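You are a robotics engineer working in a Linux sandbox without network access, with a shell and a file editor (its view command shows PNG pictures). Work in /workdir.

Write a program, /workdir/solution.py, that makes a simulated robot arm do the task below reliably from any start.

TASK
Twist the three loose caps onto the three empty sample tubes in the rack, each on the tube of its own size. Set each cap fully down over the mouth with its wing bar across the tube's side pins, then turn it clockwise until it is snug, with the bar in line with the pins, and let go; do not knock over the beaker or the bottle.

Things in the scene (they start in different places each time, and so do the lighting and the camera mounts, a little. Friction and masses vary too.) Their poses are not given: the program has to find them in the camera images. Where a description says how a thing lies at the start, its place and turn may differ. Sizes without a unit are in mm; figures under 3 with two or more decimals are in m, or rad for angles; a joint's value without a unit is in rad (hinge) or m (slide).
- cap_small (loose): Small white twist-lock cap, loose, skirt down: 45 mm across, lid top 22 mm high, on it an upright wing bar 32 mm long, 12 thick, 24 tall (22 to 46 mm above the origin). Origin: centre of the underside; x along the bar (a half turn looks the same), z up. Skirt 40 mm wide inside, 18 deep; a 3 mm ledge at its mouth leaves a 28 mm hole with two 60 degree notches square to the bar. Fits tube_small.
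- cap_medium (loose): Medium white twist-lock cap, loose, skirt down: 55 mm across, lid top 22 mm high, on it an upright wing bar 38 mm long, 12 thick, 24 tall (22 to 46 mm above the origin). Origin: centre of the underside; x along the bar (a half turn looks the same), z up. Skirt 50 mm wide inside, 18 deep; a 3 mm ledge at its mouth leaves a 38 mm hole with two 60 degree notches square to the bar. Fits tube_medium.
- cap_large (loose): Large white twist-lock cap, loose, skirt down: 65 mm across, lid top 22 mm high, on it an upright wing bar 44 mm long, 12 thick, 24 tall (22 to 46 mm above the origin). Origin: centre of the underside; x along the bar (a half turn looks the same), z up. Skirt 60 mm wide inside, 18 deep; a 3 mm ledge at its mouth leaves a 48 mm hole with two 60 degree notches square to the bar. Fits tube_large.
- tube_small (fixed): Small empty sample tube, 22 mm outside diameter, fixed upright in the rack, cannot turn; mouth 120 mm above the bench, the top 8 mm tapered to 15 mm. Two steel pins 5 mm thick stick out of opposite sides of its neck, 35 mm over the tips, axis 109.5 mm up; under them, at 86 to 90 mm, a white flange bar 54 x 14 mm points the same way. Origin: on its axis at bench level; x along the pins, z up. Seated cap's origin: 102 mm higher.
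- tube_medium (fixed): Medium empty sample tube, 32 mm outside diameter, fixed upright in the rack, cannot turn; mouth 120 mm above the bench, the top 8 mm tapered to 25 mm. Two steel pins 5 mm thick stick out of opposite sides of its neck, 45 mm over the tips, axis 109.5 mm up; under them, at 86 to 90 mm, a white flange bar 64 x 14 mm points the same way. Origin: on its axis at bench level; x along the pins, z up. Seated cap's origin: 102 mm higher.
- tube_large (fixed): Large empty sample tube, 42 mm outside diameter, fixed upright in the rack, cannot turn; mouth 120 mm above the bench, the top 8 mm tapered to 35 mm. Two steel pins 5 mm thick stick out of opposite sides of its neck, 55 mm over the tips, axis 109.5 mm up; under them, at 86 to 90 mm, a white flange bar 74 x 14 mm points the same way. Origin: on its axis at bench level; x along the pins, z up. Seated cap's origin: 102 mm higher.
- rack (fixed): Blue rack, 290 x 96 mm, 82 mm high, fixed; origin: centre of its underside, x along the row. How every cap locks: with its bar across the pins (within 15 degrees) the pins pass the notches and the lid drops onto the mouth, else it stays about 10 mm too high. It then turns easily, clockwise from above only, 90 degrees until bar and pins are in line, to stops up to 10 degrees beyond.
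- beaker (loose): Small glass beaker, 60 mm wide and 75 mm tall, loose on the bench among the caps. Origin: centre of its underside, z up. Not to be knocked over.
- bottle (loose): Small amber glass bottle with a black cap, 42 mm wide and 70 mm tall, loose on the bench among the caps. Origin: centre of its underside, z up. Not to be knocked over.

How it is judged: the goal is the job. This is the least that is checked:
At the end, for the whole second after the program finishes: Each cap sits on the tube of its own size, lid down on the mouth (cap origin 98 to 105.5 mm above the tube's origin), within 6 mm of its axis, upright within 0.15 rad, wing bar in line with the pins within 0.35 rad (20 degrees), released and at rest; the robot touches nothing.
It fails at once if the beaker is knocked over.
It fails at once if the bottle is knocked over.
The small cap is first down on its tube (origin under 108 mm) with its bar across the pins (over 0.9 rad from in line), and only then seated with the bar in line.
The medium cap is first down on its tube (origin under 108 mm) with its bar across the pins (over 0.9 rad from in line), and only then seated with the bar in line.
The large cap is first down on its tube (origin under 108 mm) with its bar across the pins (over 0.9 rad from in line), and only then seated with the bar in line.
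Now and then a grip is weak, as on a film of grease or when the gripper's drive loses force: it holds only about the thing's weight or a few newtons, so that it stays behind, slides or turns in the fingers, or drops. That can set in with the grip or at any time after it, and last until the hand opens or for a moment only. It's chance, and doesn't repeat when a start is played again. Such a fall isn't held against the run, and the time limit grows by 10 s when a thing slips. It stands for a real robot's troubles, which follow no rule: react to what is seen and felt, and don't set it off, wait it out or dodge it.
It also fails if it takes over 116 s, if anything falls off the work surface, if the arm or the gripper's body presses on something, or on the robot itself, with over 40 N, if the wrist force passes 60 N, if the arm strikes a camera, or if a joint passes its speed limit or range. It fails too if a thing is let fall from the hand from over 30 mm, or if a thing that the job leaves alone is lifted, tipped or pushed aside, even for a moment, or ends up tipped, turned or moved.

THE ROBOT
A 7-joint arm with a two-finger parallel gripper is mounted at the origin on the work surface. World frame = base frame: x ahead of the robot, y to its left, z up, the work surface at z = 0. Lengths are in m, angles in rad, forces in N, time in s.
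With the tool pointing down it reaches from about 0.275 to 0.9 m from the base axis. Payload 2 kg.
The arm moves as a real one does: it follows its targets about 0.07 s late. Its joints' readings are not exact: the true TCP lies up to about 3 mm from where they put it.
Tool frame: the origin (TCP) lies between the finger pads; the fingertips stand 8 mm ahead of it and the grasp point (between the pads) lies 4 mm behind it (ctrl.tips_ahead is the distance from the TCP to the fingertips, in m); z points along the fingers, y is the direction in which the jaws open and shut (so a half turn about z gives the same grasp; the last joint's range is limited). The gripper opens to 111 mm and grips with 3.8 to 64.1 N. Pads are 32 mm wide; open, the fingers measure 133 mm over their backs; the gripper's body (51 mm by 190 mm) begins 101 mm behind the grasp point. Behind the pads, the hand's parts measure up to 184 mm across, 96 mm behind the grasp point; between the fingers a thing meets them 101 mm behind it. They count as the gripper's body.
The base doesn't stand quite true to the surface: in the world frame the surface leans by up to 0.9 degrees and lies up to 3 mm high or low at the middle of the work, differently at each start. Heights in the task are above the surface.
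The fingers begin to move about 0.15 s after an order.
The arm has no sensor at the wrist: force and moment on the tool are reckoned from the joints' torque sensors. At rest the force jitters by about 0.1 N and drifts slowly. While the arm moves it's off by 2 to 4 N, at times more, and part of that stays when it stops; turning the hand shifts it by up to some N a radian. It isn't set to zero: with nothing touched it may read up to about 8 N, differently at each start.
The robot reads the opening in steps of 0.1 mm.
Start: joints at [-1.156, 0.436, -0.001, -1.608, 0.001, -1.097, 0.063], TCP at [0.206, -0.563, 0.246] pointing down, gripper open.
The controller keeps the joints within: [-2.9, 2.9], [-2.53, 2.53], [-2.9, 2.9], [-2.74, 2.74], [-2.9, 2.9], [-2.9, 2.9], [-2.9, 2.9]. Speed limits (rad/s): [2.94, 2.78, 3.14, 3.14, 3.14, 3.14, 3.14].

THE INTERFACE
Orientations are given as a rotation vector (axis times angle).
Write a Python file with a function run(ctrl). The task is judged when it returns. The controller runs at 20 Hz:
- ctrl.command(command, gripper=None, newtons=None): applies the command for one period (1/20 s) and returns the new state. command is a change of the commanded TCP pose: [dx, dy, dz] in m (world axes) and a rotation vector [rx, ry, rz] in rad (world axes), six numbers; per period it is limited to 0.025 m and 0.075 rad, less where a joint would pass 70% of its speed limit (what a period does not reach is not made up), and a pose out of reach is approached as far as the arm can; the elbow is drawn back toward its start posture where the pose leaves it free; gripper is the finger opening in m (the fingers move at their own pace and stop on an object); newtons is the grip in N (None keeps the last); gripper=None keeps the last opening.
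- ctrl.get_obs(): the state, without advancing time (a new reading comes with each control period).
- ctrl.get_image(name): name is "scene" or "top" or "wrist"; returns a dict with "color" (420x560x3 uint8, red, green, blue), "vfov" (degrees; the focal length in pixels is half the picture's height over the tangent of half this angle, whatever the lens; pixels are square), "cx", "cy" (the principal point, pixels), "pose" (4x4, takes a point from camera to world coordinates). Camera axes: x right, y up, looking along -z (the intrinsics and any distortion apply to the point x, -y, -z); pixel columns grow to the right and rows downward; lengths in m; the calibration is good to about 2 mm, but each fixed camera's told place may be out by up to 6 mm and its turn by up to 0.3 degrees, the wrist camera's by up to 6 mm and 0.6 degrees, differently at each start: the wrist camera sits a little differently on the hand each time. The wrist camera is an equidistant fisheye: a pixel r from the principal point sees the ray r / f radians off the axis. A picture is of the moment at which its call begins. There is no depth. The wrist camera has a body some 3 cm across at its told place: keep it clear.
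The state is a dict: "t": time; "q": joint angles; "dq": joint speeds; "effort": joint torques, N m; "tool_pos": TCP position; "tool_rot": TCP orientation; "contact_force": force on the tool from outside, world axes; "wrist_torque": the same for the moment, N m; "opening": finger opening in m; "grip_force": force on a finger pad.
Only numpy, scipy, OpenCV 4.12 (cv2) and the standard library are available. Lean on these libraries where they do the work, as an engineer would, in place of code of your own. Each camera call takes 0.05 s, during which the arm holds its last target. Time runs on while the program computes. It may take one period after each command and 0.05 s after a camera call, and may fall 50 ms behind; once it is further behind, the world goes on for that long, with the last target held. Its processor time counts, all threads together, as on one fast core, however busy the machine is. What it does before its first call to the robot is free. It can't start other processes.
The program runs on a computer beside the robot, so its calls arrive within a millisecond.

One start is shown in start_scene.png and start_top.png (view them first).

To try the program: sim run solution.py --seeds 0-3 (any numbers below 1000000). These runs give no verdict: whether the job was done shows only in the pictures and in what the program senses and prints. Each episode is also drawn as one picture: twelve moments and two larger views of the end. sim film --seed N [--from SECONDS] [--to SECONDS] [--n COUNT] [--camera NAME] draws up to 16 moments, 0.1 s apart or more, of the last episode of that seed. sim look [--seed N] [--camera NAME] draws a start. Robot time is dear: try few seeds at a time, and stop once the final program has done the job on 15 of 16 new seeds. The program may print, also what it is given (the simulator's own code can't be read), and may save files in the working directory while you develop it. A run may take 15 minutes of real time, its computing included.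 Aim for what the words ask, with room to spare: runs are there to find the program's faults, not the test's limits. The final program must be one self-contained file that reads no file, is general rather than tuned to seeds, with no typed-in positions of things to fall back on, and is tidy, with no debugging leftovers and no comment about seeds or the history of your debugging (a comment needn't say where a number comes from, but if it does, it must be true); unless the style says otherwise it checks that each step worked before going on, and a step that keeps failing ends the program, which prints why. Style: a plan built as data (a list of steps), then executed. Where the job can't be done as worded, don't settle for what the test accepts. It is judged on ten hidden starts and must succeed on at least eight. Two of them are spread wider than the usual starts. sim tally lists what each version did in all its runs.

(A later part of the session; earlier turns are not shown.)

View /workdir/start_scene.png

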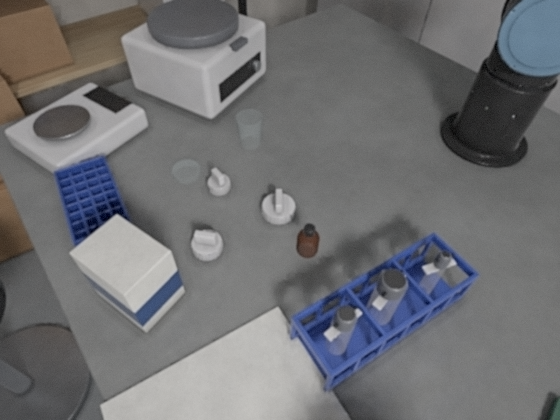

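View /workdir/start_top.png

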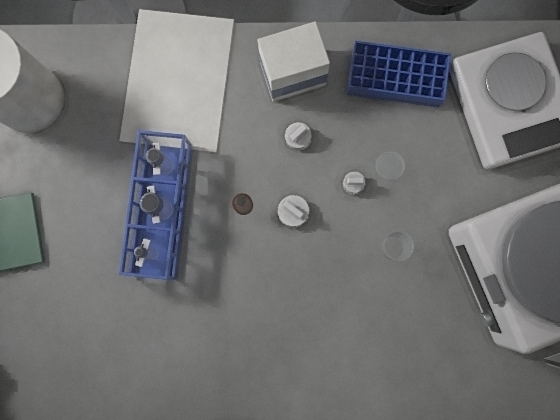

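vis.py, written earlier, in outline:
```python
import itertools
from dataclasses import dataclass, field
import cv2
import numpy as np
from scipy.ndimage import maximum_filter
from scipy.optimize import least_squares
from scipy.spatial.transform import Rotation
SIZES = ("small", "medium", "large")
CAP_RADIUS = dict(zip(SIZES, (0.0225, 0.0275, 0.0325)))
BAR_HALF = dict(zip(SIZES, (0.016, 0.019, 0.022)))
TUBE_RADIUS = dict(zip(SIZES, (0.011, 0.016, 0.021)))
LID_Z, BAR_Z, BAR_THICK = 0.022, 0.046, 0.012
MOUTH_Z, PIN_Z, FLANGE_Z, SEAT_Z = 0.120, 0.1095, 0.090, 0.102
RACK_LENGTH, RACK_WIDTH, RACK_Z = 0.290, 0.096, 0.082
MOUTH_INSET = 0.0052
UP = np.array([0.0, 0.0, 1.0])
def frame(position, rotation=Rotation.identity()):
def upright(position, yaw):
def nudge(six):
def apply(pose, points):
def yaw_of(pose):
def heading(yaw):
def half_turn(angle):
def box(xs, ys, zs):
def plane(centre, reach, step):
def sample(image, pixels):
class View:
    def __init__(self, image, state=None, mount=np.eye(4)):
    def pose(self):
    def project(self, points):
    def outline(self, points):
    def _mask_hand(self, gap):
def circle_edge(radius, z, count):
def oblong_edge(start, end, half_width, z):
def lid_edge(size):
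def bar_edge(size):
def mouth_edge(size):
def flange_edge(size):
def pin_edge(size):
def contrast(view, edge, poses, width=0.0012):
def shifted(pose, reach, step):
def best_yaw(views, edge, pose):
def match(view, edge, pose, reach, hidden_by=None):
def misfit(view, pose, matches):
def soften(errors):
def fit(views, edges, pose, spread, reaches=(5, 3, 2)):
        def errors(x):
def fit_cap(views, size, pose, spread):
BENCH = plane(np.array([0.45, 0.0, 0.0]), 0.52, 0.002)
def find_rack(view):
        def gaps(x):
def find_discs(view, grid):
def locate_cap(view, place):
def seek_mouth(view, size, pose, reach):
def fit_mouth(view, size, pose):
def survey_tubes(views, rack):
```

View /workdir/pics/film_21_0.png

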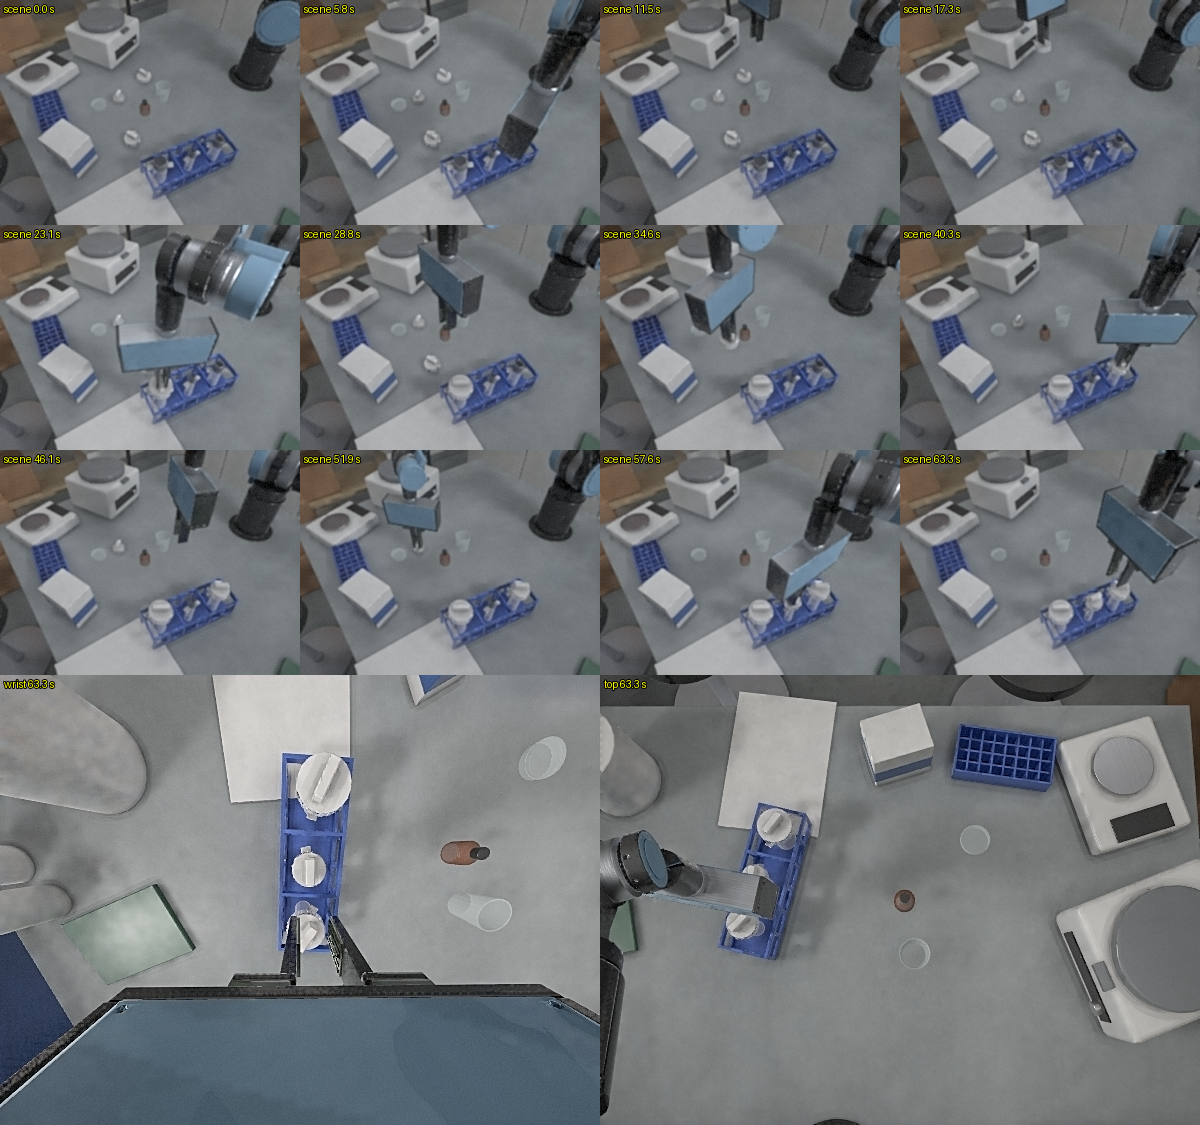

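```bash
cd /workdir; cat > t4.py <<'E'
from vis import *
import pickle
out=[]
for f,sz in ((0,('large','medium','small')),(1,('medium','large','small'))):
    TR,IM=pickle.load(open(f'data/r_{f}.pk','rb'))
    print([(round(s['t'],2),round(s['grip_force'])) for t,p,y,s in TR if t in('lift','carry','over','seat','twist') and s['grip_force']<27])
    k=0
    for t,im,st,m in IM:
        if t in('grip','lift','carry'):
            v=View(im,st,m); size=sz[k//3];k+=1
            p=v.tool@frame((0,0,0.0335),Rotation.from_euler('x',np.pi))
            c=v.project(apply(v.tool,np.array([0.008,0,0.012]))); M=np.array([[3,0,160-3*c[0]],[0,3,160-3*c[1]]])
            img=cv2.warpAffine(v.color[...,::-1].copy(),M,(320,320))
            for e in (lid_edge(size)[::2],bar_edge(size),circle_edge(CAP_RADIUS[size],0,36)):
                for q in v.project(apply(p,e[:,:3])): cv2.circle(img,tuple(int(round(a)) for a in M@np.r_[q,1]),1,(0,0,255) if sample(v.free,q[None])[0] else (255,0,0),-1)
            out.append(img)
cv2.imwrite('m.png',np.vstack([np.hstack(out[i:i+6]) for i in (0,6,12)]))
E
python3 t4.py
```

View /workdir/m.png

```text
[(17.07, 17), (17.12, 5), (17.18, 4)]
[]
```

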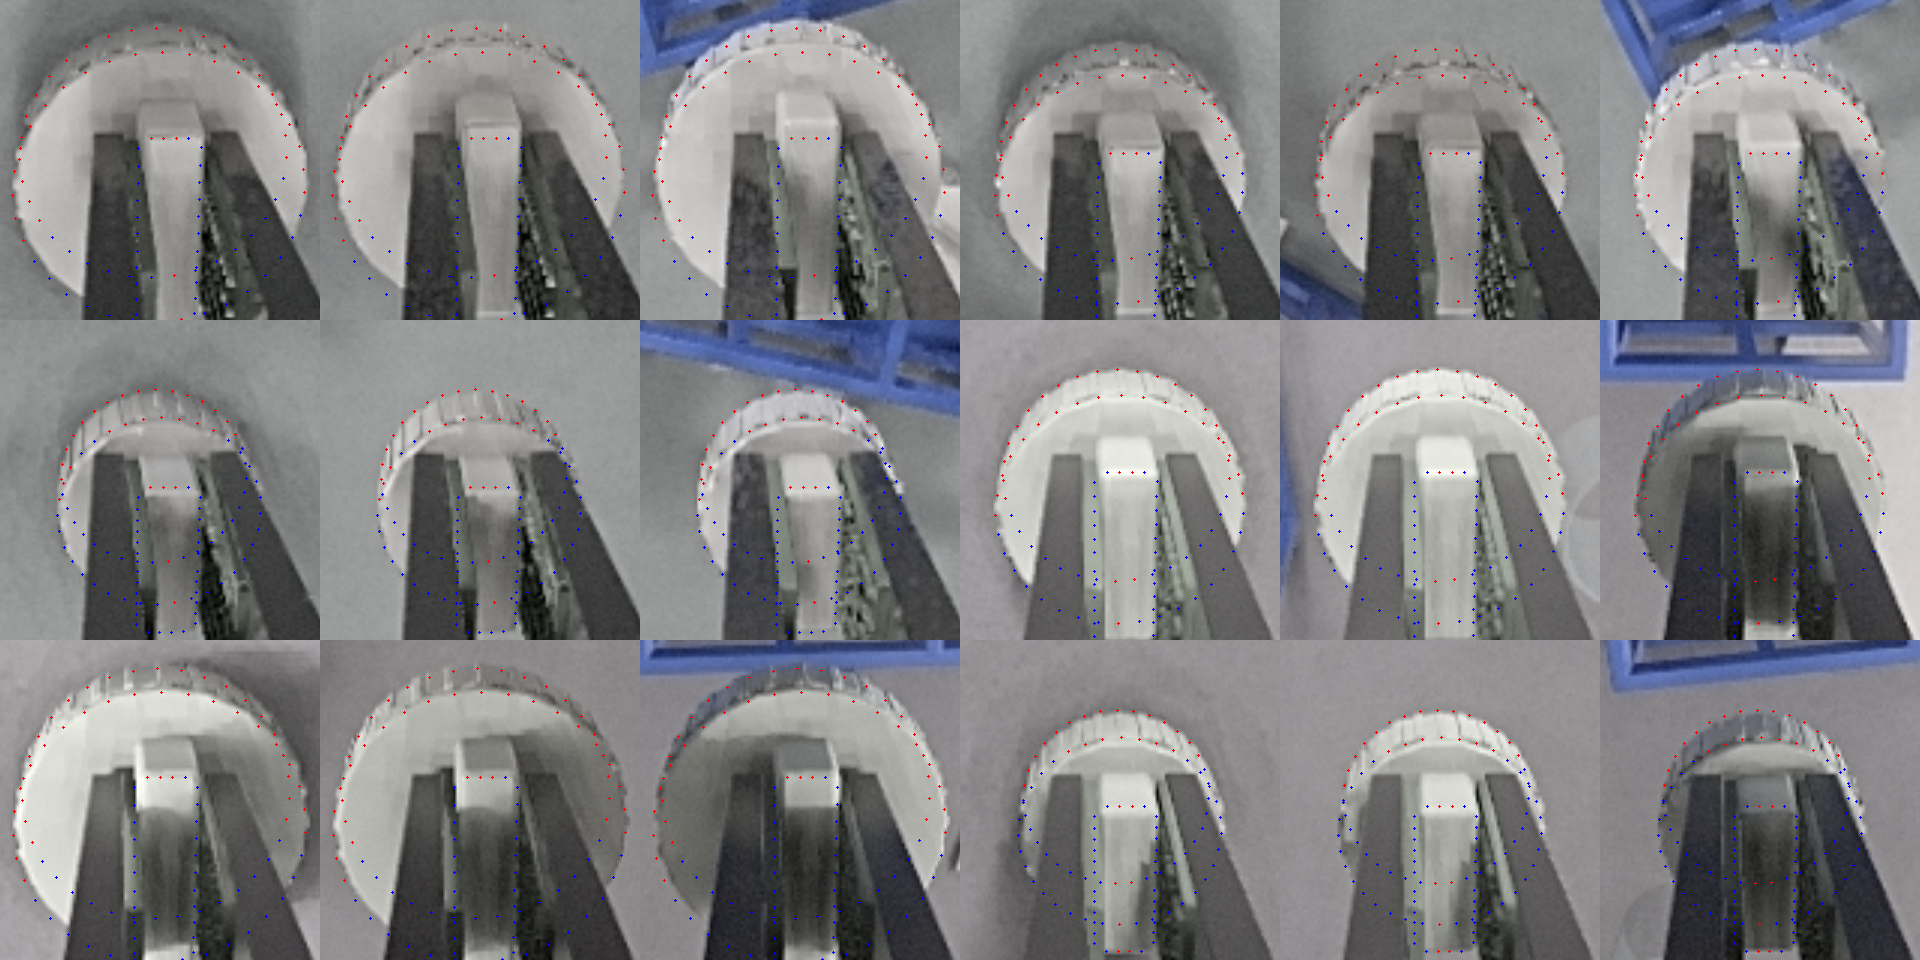

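```bash
cd /workdir; cat > t5.py <<'E'
from vis import *
import pickle,time
np.set_printoptions(precision=2,suppress=True,linewidth=170)
def rim_strength(view,size,poses):
    edge=np.r_[lid_edge(size),circle_edge(CAP_RADIUS[size],0,72)]
    keep=[]
    e=edge[edge[:,3]>0.2]
    turn, shift = poses[:, :3, :3].transpose(0, 2, 1), poses[:, None, :3, 3]
    a,b=(view.project((e[:, :3] + k * e[:, 3:]) @ turn + shift) for k in (-0.0007, 0.0007))
    step=np.tanh(np.abs(sample(view.light,a)-sample(view.light,b))/0.1)
    seen=sample(view.free,a[len(a)//2])
    return (step*seen).sum(1)/seen.sum()
for f,sz in ((0,('large','medium','small')),(1,('medium','large','small'))):
    TR,IM=pickle.load(open(f'data/r_{f}.pk','rb'))
    k=0
    for t,im,st,m in IM:
        if t in('grip','lift','carry'):
            v=View(im,st,m); size=sz[k//3];k+=1
            h=frame((0,0,0.0335),Rotation.from_euler('x',np.pi))
            if t=='grip':
                P=shifted(h,0.003,0.00025); s=rim_strength(v,size,v.tool@P); h0=P[s.argmax()]; print(size,h0[:3,3]*1e3,s.max())
            zs=np.arange(-0.004,0.02,0.001)
            s=rim_strength(v,size,v.tool@np.array([frame((0,0,z))@h0 for z in zs])); print('  ',t,round(zs[s.argmax()]*1e3),s)
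E
python3 t5.py
```

```text
large [ 0.75  1.   33.5 ] 0.8908624341410976
   grip 0 [0.76 0.82 0.86 0.88 0.89 0.88 0.87 0.84 0.8  0.73 0.67 0.64 0.61 0.6  0.59 0.57 0.56 0.57 0.58 0.57 0.58 0.59 0.6  0.61]
   lift 6 [0.42 0.43 0.43 0.45 0.48 0.53 0.56 0.58 0.6  0.61 0.61 0.6  0.55 0.5  0.46 0.41 0.39 0.4  0.4  0.39 0.37 0.34 0.3  0.28]
   carry 7 [0.44 0.45 0.46 0.5  0.56 0.62 0.67 0.73 0.77 0.77 0.78 0.8  0.8  0.79 0.77 0.73 0.71 0.67 0.61 0.59 0.58 0.57 0.54 0.52]
medium [ 1.75  0.75 33.5 ] 0.8794108360044418
   grip 0 [0.79 0.81 0.85 0.87 0.88 0.86 0.8  0.69 0.6  0.59 0.6  0.57 0.56 0.53 0.5  0.48 0.48 0.5  0.51 0.54 0.57 0.6  0.63 0.65]
   lift 1 [0.51 0.51 0.55 0.56 0.57 0.58 0.53 0.44 0.42 0.42 0.41 0.42 0.41 0.38 0.34 0.33 0.3  0.27 0.25 0.24 0.24 0.24 0.23 0.23]
   carry 0 [0.59 0.65 0.72 0.76 0.76 0.76 0.73 0.69 0.65 0.62 0.61 0.58 0.58 0.55 0.51 0.48 0.48 0.48 0.49 0.5  0.51 0.51 0.52 0.57]
small [-1.   0.  33.5] 0.7566986083984375
   grip 0 [0.59 0.64 0.71 0.73 0.74 0.72 0.66 0.58 0.5  0.45 0.41 0.4  0.4  0.41 0.43 0.44 0.42 0.41 0.43 0.45 0.46 0.47 0.48 0.49]
   lift 0 [0.45 0.5  0.56 0.57 0.63 0.63 0.58 0.52 0.46 0.42 0.39 0.32 0.27 0.25 0.23 0.2  0.2  0.19 0.19 0.18 0.18 0.18 0.17 0.18]
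   carry 2 [0.61 0.68 0.68 0.64 0.74 0.77 0.78 0.74 0.7  0.67 0.64 0.57 0.52 0.49 0.48 0.48 0.46 0.45 0.44 0.42 0.4  0.38 0.38 0.44]
medium [ 0.25  0.5  33.5 ] 0.7155559908959174
   grip -1 [0.63 0.68 0.71 0.72 0.72 0.68 0.65 0.61 0.55 0.49 0.46 0.44 0.44 0.44 0.44 0.44 0.44 0.46 0.48 0.52 0.56 0.59 0.61 0.61]
   lift 0 [0.62 0.62 0.65 0.67 0.68 0.64 0.61 0.6  0.58 0.54 0.46 0.42 0.38 0.34 0.33 0.31 0.31 0.31 0.33 0.37 0.44 0.49 0.52 0.53]
   carry 0 [0.64 0.67 0.67 0.67 0.69 0.68 0.63 0.61 0.61 0.64 0.64 0.64 0.62 0.57 0.53 0.49 0.47 0.49 0.52 0.55 0.56 0.57 0.57 0.59]
large [ 1.   0.5 33.5] 0.784562756938319
   grip 0 [0.75 0.77 0.78 0.78 0.78 0.78 0.76 0.74 0.71 0.7  0.67 0.66 0.64 0.6  0.58 0.58 0.59 0.59 0.59 0.58 0.58 0.59 0.59 0.6 ]
   lift 0 [0.66 0.68 0.69 0.7  0.7  0.68 0.64 0.59 0.57 0.52 0.51 0.51 0.49 0.45 0.43 0.41 0.4  0.39 0.39 0.4  0.41 0.42 0.43 0.43]
   carry 0 [0.72 0.74 0.75 0.75 0.76 0.76 0.75 0.7  0.65 0.63 0.66 0.67 0.69 0.67 0.65 0.62 0.61 0.6  0.59 0.59 0.59 0.6  0.6  0.61]
small [-0.5   0.25 33.5 ] 0.7899098950763082
   grip -4 [0.8  0.75 0.77 0.77 0.77 0.74 0.67 0.64 0.6  0.54 0.47 0.45 0.43 0.41 0.4  0.37 0.34 0.32 0.32 0.34 0.39 0.44 0.48 0.5 ]
   lift -4 [0.77 0.75 0.75 0.75 0.75 0.71 0.64 0.65 0.62 0.55 0.47 0.39 0.34 0.29 0.26 0.22 0.22 0.21 0.21 0.19 0.21 0.27 0.35 0.4 ]
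   carry -2 [0.74 0.77 0.78 0.76 0.74 0.67 0.58 0.57 0.54 0.49 0.44 0.39 0.35 0.31 0.28 0.27 0.26 0.24 0.22 0.23 0.26 0.27 0.3  0.32]
```

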